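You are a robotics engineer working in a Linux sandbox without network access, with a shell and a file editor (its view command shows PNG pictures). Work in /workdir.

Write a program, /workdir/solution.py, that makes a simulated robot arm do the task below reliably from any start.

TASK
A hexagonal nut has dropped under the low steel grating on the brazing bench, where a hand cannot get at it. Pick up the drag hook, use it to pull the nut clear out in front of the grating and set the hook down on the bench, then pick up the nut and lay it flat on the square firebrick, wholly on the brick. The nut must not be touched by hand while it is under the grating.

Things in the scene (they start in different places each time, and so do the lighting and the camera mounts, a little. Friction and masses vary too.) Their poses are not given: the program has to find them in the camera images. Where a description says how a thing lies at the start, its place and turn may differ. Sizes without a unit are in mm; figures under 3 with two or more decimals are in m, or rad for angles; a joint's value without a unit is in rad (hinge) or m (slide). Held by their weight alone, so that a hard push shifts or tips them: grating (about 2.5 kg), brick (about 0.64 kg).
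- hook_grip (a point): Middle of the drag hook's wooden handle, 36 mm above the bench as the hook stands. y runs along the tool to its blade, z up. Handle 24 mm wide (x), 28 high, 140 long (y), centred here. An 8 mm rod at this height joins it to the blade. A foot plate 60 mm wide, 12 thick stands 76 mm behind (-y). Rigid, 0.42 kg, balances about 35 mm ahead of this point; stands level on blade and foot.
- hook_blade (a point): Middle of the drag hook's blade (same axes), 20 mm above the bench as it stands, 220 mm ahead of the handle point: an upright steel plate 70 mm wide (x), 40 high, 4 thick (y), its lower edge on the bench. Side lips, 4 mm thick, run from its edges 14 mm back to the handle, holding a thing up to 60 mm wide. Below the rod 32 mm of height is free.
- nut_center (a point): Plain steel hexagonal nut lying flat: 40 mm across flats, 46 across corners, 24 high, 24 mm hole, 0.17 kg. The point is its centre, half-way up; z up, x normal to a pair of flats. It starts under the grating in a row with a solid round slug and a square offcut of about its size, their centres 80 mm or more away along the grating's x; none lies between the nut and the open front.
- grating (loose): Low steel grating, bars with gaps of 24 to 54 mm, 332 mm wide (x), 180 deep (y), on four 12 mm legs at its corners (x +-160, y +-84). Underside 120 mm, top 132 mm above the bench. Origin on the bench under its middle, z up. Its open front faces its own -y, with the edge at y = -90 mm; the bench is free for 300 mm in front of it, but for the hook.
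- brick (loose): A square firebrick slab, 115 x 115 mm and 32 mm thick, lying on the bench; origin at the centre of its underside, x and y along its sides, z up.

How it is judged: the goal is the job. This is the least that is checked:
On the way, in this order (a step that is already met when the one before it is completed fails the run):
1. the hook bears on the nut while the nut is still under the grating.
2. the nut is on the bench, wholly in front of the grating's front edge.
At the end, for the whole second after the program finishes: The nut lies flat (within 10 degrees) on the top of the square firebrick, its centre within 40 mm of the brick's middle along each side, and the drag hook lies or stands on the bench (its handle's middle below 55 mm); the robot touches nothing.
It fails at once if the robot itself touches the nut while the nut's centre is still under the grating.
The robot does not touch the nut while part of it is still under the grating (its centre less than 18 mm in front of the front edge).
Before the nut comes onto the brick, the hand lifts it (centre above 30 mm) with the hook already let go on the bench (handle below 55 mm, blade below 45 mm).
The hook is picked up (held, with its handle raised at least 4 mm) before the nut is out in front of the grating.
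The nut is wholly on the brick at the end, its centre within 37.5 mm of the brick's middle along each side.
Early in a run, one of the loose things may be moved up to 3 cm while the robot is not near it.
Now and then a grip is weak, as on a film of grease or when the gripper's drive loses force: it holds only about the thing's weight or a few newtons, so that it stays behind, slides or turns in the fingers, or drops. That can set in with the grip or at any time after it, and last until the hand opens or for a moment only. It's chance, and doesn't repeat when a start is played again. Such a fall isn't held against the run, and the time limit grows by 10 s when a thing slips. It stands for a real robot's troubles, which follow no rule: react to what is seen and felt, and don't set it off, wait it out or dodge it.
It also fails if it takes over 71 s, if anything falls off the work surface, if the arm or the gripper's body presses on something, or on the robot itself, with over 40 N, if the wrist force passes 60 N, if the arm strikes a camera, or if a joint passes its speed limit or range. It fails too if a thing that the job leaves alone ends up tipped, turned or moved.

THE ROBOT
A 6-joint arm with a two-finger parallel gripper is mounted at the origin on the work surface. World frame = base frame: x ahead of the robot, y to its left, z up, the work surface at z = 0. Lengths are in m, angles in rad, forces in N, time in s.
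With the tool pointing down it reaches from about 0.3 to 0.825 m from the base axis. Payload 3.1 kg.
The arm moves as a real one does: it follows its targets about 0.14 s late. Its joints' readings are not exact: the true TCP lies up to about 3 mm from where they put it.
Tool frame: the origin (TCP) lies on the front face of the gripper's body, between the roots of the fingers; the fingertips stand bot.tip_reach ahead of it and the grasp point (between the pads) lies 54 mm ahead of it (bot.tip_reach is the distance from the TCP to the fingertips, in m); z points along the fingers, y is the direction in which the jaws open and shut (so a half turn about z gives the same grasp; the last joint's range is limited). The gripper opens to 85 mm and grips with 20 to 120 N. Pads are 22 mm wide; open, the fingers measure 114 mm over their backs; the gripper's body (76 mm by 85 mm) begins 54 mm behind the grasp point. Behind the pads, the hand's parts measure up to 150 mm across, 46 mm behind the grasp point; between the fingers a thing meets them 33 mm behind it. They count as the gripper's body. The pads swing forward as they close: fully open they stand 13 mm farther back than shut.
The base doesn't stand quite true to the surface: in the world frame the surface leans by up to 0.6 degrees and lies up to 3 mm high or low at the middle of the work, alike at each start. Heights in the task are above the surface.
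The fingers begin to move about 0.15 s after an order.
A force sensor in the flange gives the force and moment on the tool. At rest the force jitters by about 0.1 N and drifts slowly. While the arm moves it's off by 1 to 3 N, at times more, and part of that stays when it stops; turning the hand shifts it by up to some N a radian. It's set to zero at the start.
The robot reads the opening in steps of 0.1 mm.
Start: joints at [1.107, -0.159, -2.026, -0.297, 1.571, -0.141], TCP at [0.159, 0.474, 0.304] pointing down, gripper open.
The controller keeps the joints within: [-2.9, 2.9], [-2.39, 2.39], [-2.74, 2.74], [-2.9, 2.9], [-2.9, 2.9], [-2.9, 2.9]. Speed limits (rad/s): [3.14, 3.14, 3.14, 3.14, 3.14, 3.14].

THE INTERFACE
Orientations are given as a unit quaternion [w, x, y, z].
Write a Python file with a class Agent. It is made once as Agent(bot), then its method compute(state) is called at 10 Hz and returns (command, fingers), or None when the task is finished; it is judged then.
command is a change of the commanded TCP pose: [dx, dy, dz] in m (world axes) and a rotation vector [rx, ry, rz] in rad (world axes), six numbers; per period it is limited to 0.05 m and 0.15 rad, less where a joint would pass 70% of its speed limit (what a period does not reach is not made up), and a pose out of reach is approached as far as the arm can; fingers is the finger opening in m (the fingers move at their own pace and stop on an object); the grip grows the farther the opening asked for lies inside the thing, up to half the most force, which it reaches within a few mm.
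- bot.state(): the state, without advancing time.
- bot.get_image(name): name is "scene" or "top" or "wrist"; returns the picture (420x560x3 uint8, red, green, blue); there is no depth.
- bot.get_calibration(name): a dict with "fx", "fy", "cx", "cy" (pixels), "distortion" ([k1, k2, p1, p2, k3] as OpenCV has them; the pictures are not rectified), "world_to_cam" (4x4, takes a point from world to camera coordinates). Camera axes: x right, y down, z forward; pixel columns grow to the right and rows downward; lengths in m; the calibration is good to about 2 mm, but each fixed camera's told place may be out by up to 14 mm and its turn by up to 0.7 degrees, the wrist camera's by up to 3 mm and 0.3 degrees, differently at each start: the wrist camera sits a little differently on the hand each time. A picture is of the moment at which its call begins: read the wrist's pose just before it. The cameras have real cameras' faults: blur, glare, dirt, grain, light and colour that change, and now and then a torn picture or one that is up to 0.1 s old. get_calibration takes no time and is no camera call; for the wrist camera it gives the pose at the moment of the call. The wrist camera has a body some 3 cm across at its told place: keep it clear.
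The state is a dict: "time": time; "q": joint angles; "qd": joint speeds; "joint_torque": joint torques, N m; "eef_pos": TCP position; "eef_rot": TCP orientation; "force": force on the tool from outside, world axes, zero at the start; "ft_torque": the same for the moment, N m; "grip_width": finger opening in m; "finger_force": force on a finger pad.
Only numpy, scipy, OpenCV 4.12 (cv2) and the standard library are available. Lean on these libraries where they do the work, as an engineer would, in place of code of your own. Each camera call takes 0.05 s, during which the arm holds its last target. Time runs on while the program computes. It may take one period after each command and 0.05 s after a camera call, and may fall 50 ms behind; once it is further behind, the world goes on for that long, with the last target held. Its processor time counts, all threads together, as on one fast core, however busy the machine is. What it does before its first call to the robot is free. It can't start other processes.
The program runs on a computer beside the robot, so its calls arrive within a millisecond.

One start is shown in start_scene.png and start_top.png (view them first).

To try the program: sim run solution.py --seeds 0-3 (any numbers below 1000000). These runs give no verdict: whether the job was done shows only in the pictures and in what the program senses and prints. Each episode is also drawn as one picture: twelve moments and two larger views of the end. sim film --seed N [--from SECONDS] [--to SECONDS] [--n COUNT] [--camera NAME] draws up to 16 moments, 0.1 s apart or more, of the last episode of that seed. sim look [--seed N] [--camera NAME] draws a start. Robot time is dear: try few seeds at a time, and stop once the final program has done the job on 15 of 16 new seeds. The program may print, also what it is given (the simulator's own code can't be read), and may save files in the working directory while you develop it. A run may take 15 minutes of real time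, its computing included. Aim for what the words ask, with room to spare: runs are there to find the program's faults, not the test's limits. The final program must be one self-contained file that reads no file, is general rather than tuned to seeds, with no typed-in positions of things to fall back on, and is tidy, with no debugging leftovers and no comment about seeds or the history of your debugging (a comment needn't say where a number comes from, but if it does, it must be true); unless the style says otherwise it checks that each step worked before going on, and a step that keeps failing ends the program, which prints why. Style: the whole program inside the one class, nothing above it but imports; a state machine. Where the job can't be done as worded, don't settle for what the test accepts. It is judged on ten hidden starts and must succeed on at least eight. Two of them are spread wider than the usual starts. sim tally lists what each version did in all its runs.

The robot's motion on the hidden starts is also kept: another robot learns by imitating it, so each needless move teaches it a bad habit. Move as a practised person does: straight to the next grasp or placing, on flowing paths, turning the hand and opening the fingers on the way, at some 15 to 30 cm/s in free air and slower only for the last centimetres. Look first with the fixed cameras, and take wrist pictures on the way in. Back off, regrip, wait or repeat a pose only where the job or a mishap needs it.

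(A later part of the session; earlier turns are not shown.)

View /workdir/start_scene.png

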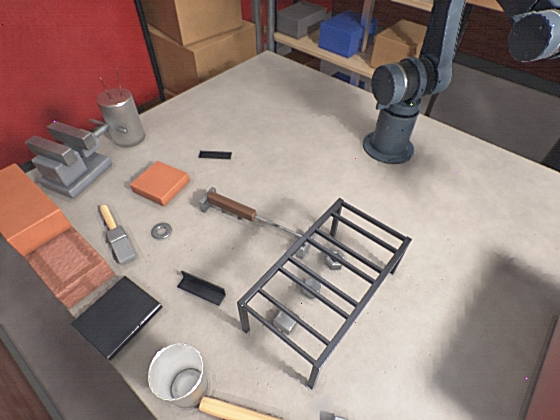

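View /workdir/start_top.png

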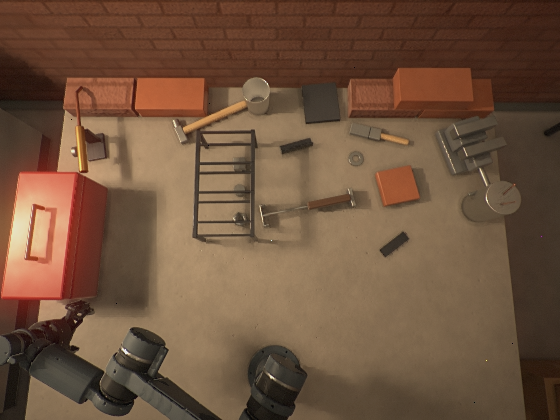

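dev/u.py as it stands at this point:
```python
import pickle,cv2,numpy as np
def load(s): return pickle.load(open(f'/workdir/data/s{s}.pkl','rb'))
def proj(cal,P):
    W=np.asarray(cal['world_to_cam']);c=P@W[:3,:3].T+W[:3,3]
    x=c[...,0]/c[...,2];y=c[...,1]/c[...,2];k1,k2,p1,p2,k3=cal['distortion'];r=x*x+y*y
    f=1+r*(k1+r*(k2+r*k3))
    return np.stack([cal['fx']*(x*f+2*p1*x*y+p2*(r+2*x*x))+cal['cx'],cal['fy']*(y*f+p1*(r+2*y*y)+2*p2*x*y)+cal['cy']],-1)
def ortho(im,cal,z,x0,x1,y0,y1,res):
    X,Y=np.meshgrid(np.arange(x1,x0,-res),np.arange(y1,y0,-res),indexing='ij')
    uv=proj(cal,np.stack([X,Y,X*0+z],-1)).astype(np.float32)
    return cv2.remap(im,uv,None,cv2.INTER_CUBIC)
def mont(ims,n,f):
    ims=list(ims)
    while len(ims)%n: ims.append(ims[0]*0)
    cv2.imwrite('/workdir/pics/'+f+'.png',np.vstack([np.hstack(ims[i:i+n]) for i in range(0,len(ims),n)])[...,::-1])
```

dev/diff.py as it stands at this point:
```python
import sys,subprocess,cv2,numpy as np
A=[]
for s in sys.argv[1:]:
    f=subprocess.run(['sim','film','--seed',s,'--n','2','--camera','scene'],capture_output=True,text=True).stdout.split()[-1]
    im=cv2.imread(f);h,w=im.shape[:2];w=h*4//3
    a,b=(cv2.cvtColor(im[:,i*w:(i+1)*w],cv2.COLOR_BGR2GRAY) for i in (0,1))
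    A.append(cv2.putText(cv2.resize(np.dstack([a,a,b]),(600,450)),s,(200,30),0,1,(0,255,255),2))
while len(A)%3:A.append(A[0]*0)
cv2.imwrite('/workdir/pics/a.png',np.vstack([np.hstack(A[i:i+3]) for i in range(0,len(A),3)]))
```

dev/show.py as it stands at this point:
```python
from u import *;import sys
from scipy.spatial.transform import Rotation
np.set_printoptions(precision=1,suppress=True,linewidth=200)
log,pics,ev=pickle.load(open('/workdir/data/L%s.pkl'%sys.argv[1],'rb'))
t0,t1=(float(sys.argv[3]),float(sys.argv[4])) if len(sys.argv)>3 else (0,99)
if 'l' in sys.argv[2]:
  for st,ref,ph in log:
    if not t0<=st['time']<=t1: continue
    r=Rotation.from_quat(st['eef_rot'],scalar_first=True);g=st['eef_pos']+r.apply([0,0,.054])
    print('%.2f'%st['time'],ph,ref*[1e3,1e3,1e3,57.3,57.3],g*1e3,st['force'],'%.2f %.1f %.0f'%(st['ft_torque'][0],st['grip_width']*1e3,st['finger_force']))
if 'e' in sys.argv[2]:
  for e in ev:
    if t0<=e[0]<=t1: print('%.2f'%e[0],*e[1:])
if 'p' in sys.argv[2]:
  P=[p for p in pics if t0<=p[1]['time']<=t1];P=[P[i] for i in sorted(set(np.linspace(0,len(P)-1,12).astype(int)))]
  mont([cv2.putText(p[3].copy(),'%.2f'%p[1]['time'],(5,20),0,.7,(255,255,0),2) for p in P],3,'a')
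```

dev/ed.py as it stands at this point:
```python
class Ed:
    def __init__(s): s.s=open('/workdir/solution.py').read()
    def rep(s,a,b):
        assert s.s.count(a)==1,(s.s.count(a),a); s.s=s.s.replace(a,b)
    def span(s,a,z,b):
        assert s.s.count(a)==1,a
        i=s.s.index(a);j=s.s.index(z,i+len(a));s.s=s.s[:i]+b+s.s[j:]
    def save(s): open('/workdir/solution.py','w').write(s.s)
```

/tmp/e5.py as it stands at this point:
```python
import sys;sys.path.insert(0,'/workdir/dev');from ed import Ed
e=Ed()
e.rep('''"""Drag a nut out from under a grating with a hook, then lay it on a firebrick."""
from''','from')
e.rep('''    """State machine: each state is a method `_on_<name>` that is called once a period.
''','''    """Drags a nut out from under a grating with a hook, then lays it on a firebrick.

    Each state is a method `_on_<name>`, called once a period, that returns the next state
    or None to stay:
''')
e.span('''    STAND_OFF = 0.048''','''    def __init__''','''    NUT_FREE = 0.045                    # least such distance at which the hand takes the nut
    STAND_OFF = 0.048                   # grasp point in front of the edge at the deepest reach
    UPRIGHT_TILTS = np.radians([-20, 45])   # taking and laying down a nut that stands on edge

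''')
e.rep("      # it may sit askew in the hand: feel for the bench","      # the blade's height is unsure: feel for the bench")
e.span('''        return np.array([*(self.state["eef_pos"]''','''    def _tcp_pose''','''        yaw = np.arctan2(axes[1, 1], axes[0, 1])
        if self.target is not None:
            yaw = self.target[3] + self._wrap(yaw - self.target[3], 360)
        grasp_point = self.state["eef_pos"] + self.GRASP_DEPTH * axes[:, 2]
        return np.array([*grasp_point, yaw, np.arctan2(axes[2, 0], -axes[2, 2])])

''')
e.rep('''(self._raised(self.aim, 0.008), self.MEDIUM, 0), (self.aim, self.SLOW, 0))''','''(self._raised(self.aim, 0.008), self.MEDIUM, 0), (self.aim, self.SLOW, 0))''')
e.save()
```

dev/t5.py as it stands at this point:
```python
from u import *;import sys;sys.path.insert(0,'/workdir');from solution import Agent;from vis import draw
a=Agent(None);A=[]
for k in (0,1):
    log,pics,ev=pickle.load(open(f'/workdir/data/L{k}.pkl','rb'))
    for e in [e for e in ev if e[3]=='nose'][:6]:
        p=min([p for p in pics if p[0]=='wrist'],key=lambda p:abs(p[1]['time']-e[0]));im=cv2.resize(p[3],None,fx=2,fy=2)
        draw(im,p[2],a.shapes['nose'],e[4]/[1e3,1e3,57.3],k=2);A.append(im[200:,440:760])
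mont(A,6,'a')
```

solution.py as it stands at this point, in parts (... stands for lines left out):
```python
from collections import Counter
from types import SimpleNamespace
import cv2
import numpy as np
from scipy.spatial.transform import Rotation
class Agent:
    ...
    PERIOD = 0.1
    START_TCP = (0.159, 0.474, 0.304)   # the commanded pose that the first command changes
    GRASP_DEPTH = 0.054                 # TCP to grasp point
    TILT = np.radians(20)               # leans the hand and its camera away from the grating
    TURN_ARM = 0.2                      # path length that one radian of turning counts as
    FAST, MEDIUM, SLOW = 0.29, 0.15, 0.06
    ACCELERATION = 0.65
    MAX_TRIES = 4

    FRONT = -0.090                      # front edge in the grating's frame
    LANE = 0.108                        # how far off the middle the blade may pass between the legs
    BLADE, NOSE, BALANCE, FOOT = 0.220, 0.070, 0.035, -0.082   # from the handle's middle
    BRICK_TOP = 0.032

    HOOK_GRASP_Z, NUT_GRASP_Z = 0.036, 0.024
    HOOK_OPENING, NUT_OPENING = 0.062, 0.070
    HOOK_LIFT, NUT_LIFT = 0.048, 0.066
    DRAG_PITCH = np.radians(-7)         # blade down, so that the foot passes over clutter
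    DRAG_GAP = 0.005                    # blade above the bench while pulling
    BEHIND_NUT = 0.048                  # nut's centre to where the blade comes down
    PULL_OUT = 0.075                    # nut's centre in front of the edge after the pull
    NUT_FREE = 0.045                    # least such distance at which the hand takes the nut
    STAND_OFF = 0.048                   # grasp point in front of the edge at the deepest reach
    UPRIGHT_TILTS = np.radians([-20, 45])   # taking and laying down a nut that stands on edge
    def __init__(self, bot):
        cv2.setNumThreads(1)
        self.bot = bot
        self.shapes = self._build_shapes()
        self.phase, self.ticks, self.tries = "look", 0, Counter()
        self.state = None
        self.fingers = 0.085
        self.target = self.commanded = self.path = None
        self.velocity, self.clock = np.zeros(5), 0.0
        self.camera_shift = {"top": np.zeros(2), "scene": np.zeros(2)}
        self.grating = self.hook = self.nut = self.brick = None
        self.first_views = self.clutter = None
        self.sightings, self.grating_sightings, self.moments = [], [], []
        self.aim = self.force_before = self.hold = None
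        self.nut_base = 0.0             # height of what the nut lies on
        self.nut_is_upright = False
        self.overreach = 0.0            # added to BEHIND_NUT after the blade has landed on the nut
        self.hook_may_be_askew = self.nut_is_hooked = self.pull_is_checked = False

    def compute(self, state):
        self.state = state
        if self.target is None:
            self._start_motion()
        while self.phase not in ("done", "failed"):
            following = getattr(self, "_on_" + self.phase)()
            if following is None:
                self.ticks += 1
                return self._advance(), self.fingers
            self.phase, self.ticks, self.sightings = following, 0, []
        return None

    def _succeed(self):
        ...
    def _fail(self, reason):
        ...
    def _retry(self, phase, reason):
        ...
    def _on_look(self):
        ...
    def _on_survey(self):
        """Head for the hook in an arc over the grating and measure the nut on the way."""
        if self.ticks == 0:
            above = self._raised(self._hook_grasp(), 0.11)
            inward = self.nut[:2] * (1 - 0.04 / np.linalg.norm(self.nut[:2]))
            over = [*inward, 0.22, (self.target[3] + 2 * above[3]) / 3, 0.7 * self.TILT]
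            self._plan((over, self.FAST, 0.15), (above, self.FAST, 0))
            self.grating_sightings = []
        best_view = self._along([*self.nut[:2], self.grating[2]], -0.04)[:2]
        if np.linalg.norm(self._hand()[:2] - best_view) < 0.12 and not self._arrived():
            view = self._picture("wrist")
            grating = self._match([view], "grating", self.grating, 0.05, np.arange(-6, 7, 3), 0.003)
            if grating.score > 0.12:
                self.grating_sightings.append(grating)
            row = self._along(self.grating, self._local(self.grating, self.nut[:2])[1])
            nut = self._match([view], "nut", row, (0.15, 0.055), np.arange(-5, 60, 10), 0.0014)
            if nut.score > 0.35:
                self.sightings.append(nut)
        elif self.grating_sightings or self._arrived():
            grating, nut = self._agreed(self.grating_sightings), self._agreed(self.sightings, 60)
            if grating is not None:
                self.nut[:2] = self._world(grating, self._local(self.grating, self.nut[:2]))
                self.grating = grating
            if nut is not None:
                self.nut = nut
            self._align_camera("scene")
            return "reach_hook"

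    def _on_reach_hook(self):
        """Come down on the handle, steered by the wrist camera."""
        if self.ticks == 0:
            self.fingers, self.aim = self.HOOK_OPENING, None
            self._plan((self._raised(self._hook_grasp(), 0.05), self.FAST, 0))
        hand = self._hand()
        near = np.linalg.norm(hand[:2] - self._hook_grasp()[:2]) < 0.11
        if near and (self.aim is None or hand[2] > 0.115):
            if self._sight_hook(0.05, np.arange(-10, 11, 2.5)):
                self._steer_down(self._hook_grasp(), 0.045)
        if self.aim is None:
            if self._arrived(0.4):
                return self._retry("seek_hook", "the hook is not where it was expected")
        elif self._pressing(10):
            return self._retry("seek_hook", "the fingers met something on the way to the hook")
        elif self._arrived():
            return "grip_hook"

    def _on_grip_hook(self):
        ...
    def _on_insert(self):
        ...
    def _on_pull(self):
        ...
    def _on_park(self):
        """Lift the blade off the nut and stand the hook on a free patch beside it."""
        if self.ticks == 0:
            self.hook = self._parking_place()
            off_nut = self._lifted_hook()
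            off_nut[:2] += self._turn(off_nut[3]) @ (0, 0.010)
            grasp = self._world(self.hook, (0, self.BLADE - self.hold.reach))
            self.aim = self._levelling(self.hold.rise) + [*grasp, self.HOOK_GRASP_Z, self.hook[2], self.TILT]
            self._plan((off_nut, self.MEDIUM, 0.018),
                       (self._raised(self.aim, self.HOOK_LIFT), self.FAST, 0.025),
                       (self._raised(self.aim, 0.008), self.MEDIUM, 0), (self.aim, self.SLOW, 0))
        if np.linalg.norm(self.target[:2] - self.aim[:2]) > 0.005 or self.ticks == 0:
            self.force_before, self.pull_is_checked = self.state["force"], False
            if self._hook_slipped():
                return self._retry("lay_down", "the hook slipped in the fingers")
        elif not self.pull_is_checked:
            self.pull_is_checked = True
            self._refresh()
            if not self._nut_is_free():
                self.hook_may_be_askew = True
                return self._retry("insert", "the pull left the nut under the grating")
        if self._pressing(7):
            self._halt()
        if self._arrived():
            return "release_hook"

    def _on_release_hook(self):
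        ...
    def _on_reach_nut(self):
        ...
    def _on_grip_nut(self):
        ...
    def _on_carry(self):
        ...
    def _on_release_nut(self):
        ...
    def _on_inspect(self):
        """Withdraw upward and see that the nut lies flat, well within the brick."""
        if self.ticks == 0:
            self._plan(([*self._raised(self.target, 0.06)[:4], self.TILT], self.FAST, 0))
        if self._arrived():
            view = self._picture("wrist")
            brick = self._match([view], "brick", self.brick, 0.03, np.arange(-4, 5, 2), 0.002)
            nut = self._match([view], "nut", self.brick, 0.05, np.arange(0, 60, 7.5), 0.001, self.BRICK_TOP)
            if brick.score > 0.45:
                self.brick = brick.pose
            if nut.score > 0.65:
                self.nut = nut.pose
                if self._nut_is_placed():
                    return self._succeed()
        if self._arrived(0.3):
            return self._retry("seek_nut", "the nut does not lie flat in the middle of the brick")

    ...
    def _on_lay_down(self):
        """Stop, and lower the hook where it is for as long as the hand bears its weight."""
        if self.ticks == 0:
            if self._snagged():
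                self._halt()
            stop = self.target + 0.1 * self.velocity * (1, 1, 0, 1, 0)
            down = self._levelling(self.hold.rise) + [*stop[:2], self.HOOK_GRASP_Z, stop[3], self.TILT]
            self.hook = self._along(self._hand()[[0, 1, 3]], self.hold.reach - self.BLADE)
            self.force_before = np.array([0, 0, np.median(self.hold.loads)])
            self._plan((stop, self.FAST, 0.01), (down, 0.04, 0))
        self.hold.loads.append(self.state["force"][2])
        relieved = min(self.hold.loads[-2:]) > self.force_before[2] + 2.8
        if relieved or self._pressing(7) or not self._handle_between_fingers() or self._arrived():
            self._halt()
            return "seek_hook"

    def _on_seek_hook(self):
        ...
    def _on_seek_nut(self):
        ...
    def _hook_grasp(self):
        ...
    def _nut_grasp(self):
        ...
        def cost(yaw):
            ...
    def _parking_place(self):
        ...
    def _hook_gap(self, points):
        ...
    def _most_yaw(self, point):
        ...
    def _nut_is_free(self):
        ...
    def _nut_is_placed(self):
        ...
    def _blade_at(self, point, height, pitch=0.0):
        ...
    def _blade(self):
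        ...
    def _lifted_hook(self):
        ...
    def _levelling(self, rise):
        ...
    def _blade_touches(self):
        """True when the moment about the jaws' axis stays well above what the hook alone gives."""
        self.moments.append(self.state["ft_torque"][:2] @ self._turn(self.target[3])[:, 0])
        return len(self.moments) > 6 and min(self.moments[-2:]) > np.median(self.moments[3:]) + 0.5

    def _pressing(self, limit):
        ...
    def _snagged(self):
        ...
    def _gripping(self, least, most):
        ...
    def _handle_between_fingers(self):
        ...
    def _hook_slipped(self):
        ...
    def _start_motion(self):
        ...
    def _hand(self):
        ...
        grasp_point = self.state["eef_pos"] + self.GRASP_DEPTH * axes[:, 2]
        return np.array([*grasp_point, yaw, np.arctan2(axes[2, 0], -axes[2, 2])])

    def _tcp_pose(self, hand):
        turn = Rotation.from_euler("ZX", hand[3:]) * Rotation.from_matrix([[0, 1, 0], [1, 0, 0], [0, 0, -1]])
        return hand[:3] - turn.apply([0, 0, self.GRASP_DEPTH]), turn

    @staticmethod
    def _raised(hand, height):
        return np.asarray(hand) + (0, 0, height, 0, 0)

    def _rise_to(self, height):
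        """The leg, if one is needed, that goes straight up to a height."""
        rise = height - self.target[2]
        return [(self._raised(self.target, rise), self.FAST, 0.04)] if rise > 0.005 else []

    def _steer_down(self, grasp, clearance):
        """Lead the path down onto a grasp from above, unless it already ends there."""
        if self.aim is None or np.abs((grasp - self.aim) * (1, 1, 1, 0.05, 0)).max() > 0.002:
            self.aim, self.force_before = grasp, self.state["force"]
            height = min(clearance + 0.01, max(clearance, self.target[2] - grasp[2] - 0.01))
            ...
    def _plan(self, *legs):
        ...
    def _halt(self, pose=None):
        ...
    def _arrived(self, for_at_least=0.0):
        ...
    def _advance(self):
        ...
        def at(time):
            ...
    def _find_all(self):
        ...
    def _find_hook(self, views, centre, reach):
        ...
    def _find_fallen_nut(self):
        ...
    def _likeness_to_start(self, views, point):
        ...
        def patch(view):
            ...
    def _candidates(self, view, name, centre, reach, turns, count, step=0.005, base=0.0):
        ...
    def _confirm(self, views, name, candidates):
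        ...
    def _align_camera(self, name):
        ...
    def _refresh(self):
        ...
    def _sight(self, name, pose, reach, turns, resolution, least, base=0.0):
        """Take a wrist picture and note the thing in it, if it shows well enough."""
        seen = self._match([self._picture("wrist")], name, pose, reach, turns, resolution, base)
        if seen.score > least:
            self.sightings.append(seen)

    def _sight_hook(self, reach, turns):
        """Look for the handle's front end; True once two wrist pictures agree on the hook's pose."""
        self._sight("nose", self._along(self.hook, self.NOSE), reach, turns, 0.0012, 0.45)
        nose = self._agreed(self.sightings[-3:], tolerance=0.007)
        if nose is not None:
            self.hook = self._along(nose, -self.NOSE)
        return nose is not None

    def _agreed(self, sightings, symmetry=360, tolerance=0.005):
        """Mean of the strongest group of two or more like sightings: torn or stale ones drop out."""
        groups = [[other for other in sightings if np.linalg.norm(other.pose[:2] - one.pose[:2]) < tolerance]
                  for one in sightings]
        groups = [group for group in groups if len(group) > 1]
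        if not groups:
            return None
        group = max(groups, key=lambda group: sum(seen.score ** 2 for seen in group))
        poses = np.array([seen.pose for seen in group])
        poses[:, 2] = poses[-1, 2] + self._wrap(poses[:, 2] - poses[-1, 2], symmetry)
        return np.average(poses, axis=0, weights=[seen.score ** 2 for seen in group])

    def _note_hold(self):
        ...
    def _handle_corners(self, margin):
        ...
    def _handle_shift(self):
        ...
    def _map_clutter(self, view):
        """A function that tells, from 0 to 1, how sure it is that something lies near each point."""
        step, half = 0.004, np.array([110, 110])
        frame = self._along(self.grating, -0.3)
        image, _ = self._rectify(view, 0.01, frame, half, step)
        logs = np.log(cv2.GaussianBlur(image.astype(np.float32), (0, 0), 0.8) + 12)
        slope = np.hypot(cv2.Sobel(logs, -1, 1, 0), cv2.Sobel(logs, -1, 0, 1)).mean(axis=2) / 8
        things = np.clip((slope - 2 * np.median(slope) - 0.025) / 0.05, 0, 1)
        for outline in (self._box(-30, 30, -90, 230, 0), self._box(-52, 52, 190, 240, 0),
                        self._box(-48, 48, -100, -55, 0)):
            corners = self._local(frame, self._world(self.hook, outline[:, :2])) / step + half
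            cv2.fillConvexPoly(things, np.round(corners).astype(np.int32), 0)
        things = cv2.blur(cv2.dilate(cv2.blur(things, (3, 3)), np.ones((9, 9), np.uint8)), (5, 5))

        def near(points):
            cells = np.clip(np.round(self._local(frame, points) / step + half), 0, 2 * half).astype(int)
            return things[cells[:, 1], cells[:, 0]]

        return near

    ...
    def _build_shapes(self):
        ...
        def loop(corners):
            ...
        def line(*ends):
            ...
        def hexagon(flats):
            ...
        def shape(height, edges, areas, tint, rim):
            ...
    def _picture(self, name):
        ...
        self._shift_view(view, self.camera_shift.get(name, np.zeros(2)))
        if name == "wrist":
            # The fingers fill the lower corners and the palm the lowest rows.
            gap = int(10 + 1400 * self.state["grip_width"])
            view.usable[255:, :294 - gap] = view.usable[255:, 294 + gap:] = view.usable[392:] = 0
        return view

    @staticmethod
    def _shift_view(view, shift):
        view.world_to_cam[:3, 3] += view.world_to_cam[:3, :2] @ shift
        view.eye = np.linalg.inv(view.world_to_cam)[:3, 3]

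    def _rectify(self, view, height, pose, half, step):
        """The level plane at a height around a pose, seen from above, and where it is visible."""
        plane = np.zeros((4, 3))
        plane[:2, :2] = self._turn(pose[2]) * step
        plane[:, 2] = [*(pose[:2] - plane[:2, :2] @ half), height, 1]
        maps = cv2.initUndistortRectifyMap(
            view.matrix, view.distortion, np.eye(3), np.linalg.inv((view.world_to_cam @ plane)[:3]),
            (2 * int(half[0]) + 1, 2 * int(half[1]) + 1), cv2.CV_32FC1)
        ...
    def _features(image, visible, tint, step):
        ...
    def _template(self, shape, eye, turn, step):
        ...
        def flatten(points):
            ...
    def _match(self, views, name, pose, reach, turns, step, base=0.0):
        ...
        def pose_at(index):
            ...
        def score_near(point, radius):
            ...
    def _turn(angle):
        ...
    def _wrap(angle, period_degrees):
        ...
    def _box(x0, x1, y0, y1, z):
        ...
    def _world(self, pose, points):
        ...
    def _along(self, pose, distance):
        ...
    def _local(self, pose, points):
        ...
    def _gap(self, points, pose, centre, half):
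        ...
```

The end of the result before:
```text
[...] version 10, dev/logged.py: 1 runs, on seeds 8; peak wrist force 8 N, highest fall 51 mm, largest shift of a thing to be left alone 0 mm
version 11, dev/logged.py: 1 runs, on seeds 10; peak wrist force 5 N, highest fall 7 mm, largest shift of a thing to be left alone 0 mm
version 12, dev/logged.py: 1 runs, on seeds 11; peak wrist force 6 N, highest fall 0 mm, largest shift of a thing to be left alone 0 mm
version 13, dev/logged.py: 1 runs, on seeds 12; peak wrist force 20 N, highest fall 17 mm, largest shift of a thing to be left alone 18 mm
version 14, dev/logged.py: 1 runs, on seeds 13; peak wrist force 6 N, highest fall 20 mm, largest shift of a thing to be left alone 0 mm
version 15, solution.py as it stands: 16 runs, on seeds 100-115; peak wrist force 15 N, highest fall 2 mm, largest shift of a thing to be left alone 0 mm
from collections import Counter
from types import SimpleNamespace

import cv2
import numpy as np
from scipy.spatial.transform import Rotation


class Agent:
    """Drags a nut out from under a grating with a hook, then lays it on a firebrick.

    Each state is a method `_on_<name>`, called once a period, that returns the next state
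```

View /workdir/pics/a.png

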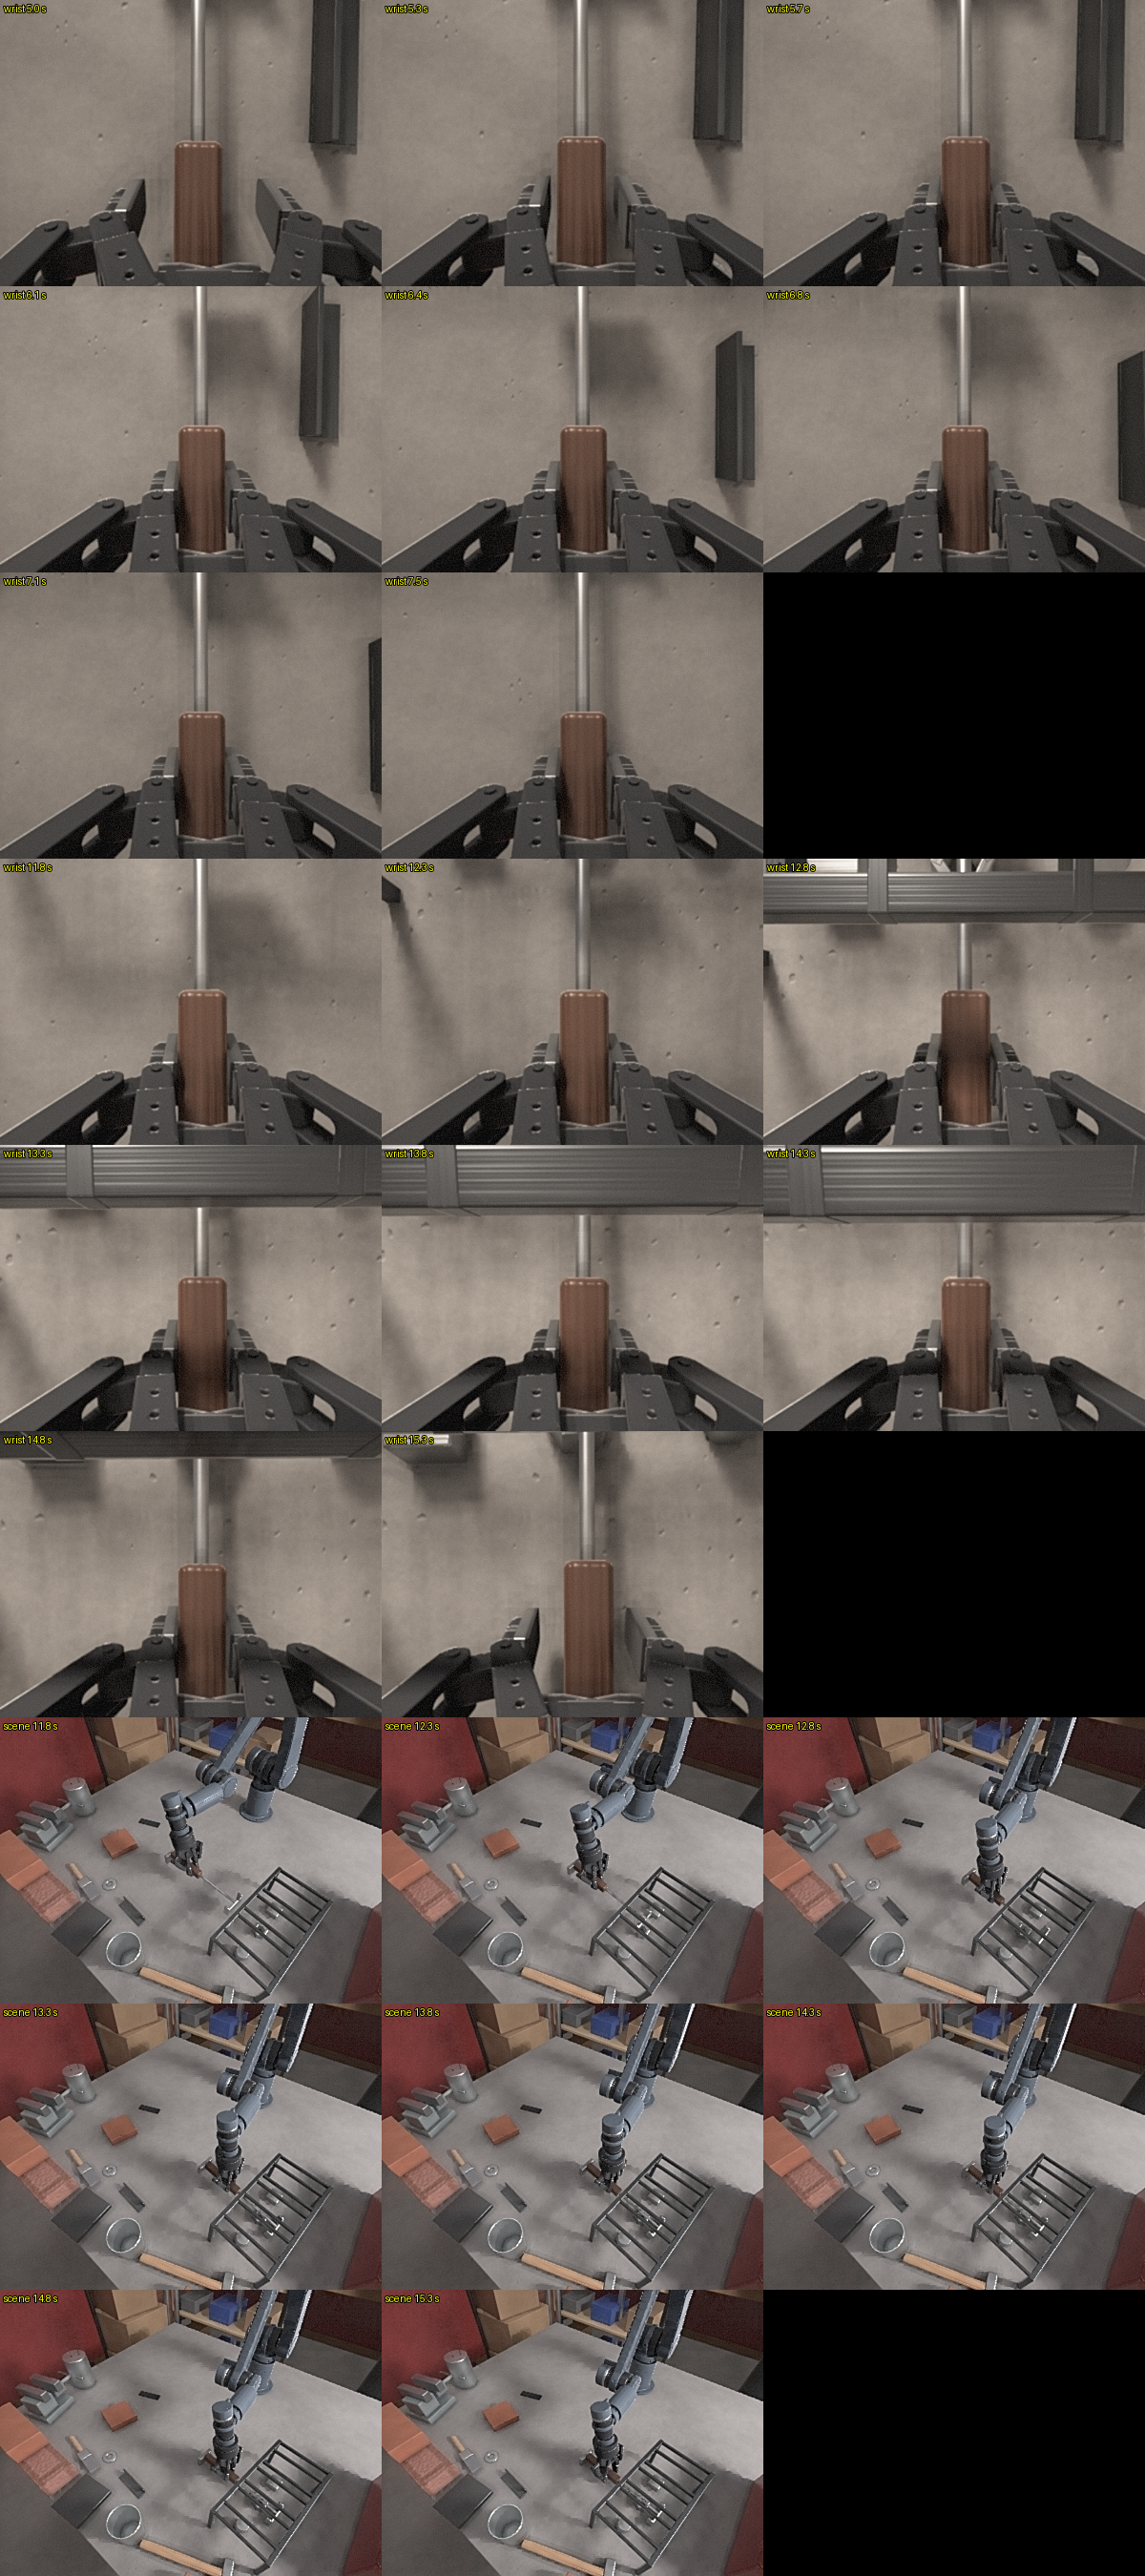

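```bash
cd /workdir; sim tally; cat > /tmp/d.py <<'E'
import subprocess,cv2,numpy as np,sys
sys.path.insert(0,'dev');from u import *
def film(*a): return cv2.imread(subprocess.run(['sim','film',*map(str,a)],capture_output=True,text=True).stdout.split()[-1])
cv2.imwrite('pics/b.png',film('--seed',12,'--n',12,'--from',4.0,'--to',9.5,'--camera','wrist'))
E
python3 /tmp/d.py; python3 dev/diff.py 12; python3 dev/show.py 12 l 7.2 9.2
```

View /workdir/pics/a.png

View /workdir/pics/b.png

```text
versions 1-3: 20 runs
version 4, dev/logged.py: 4 runs, on seeds 2-5; peak wrist force 6 N, highest fall 1 mm, largest shift of a thing to be left alone 0 mm
version 5, dev/logged.py: 1 runs, on seeds 6; peak wrist force 26 N, highest fall 16 mm, largest shift of a thing to be left alone 1 mm
version 6, dev/logged.py: 1 runs, on seeds 7; peak wrist force 6 N, highest fall 1 mm, largest shift of a thing to be left alone 0 mm
version 7, dev/logged.py: 1 runs, on seeds 8; peak wrist force 8 N, highest fall 51 mm, largest shift of a thing to be left alone 37 mm
version 8, dev/logged.py: 1 runs, on seeds 9; peak wrist force 44 N, highest fall 26 mm, largest shift of a thing to be left alone 0 mm
version 9, dev/logged.py: 1 runs, on seeds 6; peak wrist force 6 N, highest fall 19 mm, largest shift of a thing to be left alone 0 mm
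version 10, dev/logged.py: 1 runs, on seeds 8; peak wrist force 8 N, highest fall 51 mm, largest shift of a thing to be left alone 0 mm
version 11, dev/logged.py: 1 runs, on seeds 10; peak wrist force 5 N, highest fall 7 mm, largest shift of a thing to be left alone 0 mm
version 12, dev/logged.py: 1 runs, on seeds 11; peak wrist force 6 N, highest fall 0 mm, largest shift of a thing to be left alone 0 mm
version 13, dev/logged.py: 1 runs, on seeds 12; peak wrist force 20 N, highest fall 17 mm, largest shift of a thing to be left alone 18 mm
version 14, dev/logged.py: 1 runs, on seeds 13; peak wrist force 6 N, highest fall 20 mm, largest shift of a thing to be left alone 0 mm
version 15, solution.py as it stands: 16 runs, on seeds 100-115; peak wrist force 15 N, highest fall 2 mm, largest shift of a thing to be left alone 0 mm
7.28 grip_hook [665.8 -13.6  36.   22.4  20. ] [666.  -13.6  41.3] [-0.3 -0.5 -0.3] -0.21 62.0 0
7.38 grip_hook [665.8 -13.6  36.   22.4  20. ] [665.8 -13.6  37.8] [ 0.3 -0.6  0.4] -0.21 62.0 0
7.58 grip_hook [665.8 -13.6  36.   22.4  20. ] [665.7 -13.5  36.6] [ 0.1 -0.8  0.4] -0.19 41.3 0
7.68 grip_hook [665.8 -13.6  36.   22.4  20. ] [665.9 -13.2  36.6] [-8.1 -2.6 10.7] 0.55 26.3 13
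7.78 insert [665.8 -13.6  39.3  22.4  20. ] [666.2 -13.8  37. ] [-0.9 -0.7  4.7] 0.08 23.3 59
7.93 insert [665.8 -13.6  49.   22.4  20. ] [666.2 -13.8  37. ] [-0.2 -0.6  3.6] 0.10 23.3 59
8.03 insert [664.8 -13.4  64.4  22.3  20. ] [665.7 -13.6  37. ] [ 2.9 -1.1  3.4] -0.07 23.3 60
8.13 insert [657.3 -11.7  78.3  21.4  20. ] [661.1 -13.2  38.9] [-0.4 -0.4 -7.3] -0.39 23.3 59
8.28 insert [642.2  -8.3  83.9  19.5  20. ] [660.7 -12.8  57.8] [-0.6 -1.  -5.7] -0.43 23.3 59
8.43 insert [620.5  -3.5  84.   16.7  20. ] [658.1 -11.6  78.5] [ 2.6 -0.8 -2. ] -0.34 23.3 59
8.53 insert [594.7   2.2  84.   13.5  20. ] [643.5  -8.8  81. ] [ 0.6 -1.  -5.2] -0.43 23.3 59
8.63 insert [568.7   8.   84.   10.2  20. ] [624.9  -4.6  83.6] [ 1.5 -0.5 -3.8] -0.42 23.3 59
8.78 insert [542.7  13.8  84.    6.9  20. ] [595.4   2.   83.8] [ 1.  -0.6 -4.4] -0.43 23.3 59
8.88 insert [516.7  19.5  84.    3.6  20. ] [574.3   6.3  84.5] [ 1.2 -1.3 -3.8] -0.47 23.3 59
8.98 insert [490.8  25.3  84.    0.4  20. ] [549.2  11.9  84.5] [ 0.6 -0.5 -4.3] -0.45 23.3 59
9.08 insert [470.1  33.1  84.   -2.3  20. ] [523.6  17.6  84.8] [ 1.2 -0.1 -4.1] -0.44 23.3 59
```

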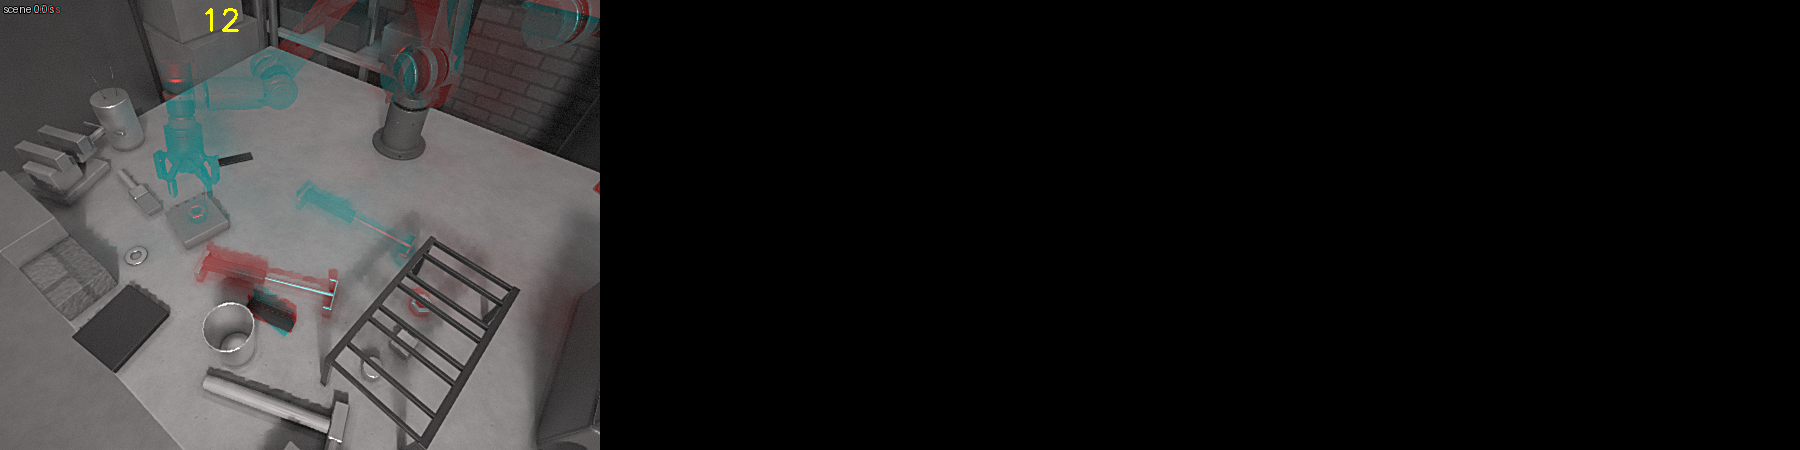

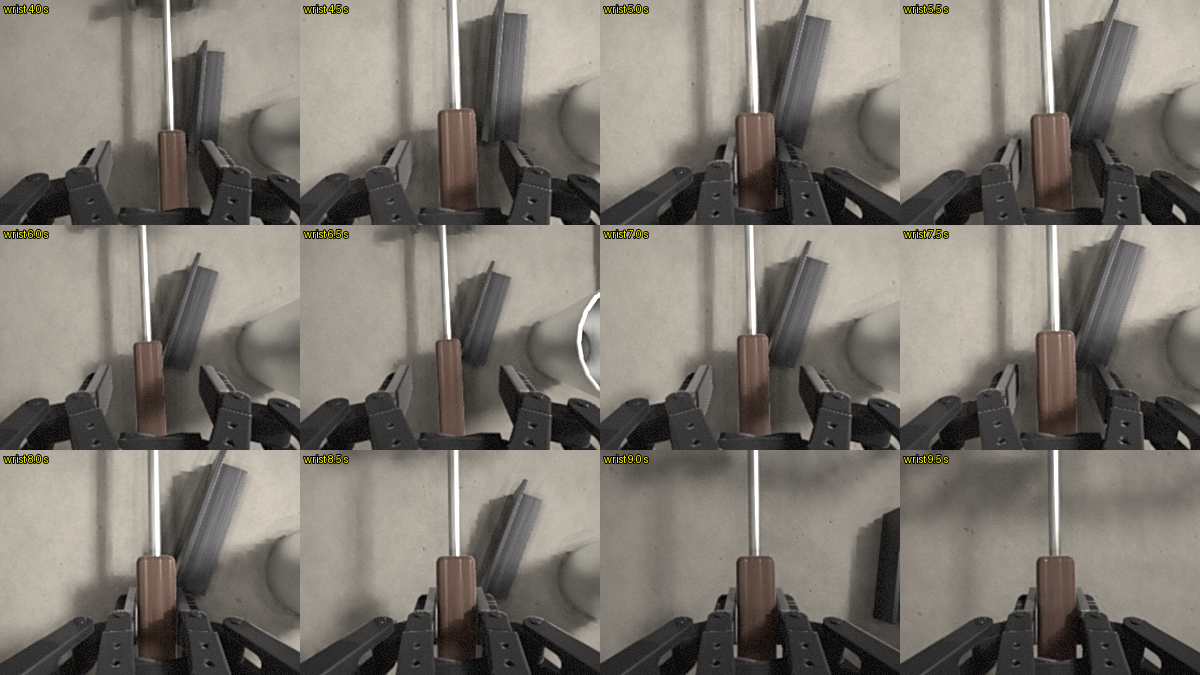

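```bash
cd /workdir; cat > /tmp/e6.py <<'E'
import sys;sys.path.insert(0,'/workdir/dev');from ed import Ed
e=Ed()
e.rep('''    HOOK_GRASP_Z, NUT_GRASP_Z = 0.036, 0.024
    HOOK_OPENING, NUT_OPENING = 0.062, 0.070
''','''    HOOK_GRASP_Z, NUT_GRASP_Z = 0.036, 0.024
    HIGH_GRASP_Z = 0.050                # on the handle, with the fingertips above things beside it
    HOOK_OPENING, NUT_OPENING = 0.050, 0.064
''')
head,tail=e.s.split('    def compute(')
e.s=head+'    def compute('+tail.replace('self.HOOK_GRASP_Z','self.hook_grasp_z')
e.rep('''        self.nut_base = 0.0 ''','''        self.hook_grasp_z = self.HOOK_GRASP_Z
        self.nut_base = 0.0 ''')
e.rep('''            if self._sight_hook(0.05, np.arange(-10, 11, 2.5)):
''','''            if self._sight_hook(0.05, np.arange(-10, 11, 2.5)):
                crowded = self._crowding(self.sightings[-1]) > 0.1
                self.hook_grasp_z = self.HIGH_GRASP_Z if crowded else self.HOOK_GRASP_Z
''')
e.rep('''        seen = self._match([self._picture("wrist")], name, pose, reach, turns, resolution, base)
        if seen.score > least:
''','''        view = self._picture("wrist")
        seen = self._match([view], name, pose, reach, turns, resolution, base)
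        if seen.score > least:
            seen.view = view
''')
e.rep('''    def _agreed(self''','''    def _crowding(self, nose):
        """Strength of the sharp edges on the bench where the fingers come down beside the handle."""
        step, half = 0.001, np.array([48, 30])
        frame = self._along(nose.pose, self._local(self.hook, self._hook_grasp()[:2])[1] + 0.008 - self.NOSE)
        image, visible = self._rectify(nose.view, 0.02, frame, half, step)
        slope = self._slope(image)
        eye = self._local(frame, nose.view.eye[:2])[0]
        handle = [eye + (x - eye) * (nose.view.eye[2] - 0.02) / (nose.view.eye[2] - z)
                  for x in (-0.016, 0.016) for z in (0.02, 0.05)]
        across = step * np.arange(-half[0], half[0] + 1)
        beside = slope[visible & ((across < min(handle)) | (across > max(handle)))]
        return np.percentile(beside, 98) - np.median(beside) if beside.size else 0.0

    def _agreed(self''')
e.span('''        logs = np.log(cv2.GaussianBlur(image.astype(np.float32), (0, 0), 0.8) + 12)
        slope = np.hypot''','''        things = np.clip''','''        slope = self._slope(image)
''')
e.rep('''    @staticmethod
    def _features''','''    @staticmethod
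    def _slope(image):
        """Relative change of brightness per pixel."""
        logs = np.log(cv2.GaussianBlur(image.astype(np.float32), (0, 0), 0.8) + 12)
        return np.hypot(cv2.Sobel(logs, -1, 1, 0), cv2.Sobel(logs, -1, 0, 1)).mean(axis=2) / 8

    @staticmethod
    def _features''')
e.rep('''stays well above what the hook alone gives."""''','''has stepped up and stays there."""''')
e.rep("min(self.moments[-2:]) > np.median(self.moments[3:]) + 0.5","min(self.moments[-2:]) > np.median(self.moments[-9:-2]) + 0.33")
e.save()
E
python3 /tmp/e6.py
cat > dev/t7.py <<'E'
import sys;sys.path.insert(0,'/workdir')
from u import *;from solution import Agent
class Bot:
    def __init__(s,p): s.p=p
    def get_image(s,n): return s.p[3]
    def get_calibration(s,n): return s.p[2]
A=[]
for k in range(14):
    log,pics,ev=pickle.load(open(f'/workdir/data/L{k}.pkl','rb'));d=load(k)
    class B0:
        def get_image(s,n): return d[n][0]
        def get_calibration(s,n): return d[n+'_cal']
    a=Agent(B0());a.state=d['st'];a._find_all();o=[]
    tg=[l[0]['time'] for l in log if l[2]=='grip_hook'][0]
    for p in pics:
        if p[0]=='wrist' and tg-1.6<p[1]['time']<tg:
            a.bot=Bot(p);a.state=p[1];n=len(a.sightings)
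            if a._sight_hook(.05,np.arange(-10,11,2.5)) and len(a.sightings)>n: o.append('%.3f'%a._crowding(a.sightings[-1]));im=p[3]
    M=[];mx=-9
    for st,ref,ph in log:
        if ph=='insert':
            M.append(st['ft_torque'][:2]@a._turn(ref[3])[:,0])
            if len(M)>6 and ref[4]<.34: mx=max(mx,min(M[-2:])-np.median(M[-9:-2]))
        elif M: break
    print(k,o,'max moment step %.2f'%mx);A.append(im[100:,130:460])
mont(A,5,'a')
E
python3 dev/t7.py
```

View /workdir/pics/a.png

```text
0 ['0.209', '0.031', '0.178'] max moment step 0.09
1 ['0.066', '0.067', '0.123', '0.135'] max moment step 0.09
2 ['0.135'] max moment step 0.17
3 ['0.079'] max moment step 0.12
4 ['0.016'] max moment step 0.08
5 ['0.283'] max moment step 0.17
6 ['0.157'] max moment step -9.00
7 ['0.060', '0.157', '0.151'] max moment step 0.21
8 ['0.015'] max moment step 0.14
9 ['0.047', '0.049', '0.064'] max moment step 0.16
10 ['0.014', '0.012', '0.041'] max moment step 0.10
11 ['0.014'] max moment step 0.13
12 ['0.069'] max moment step -9.00
13 ['0.222'] max moment step 0.09
```

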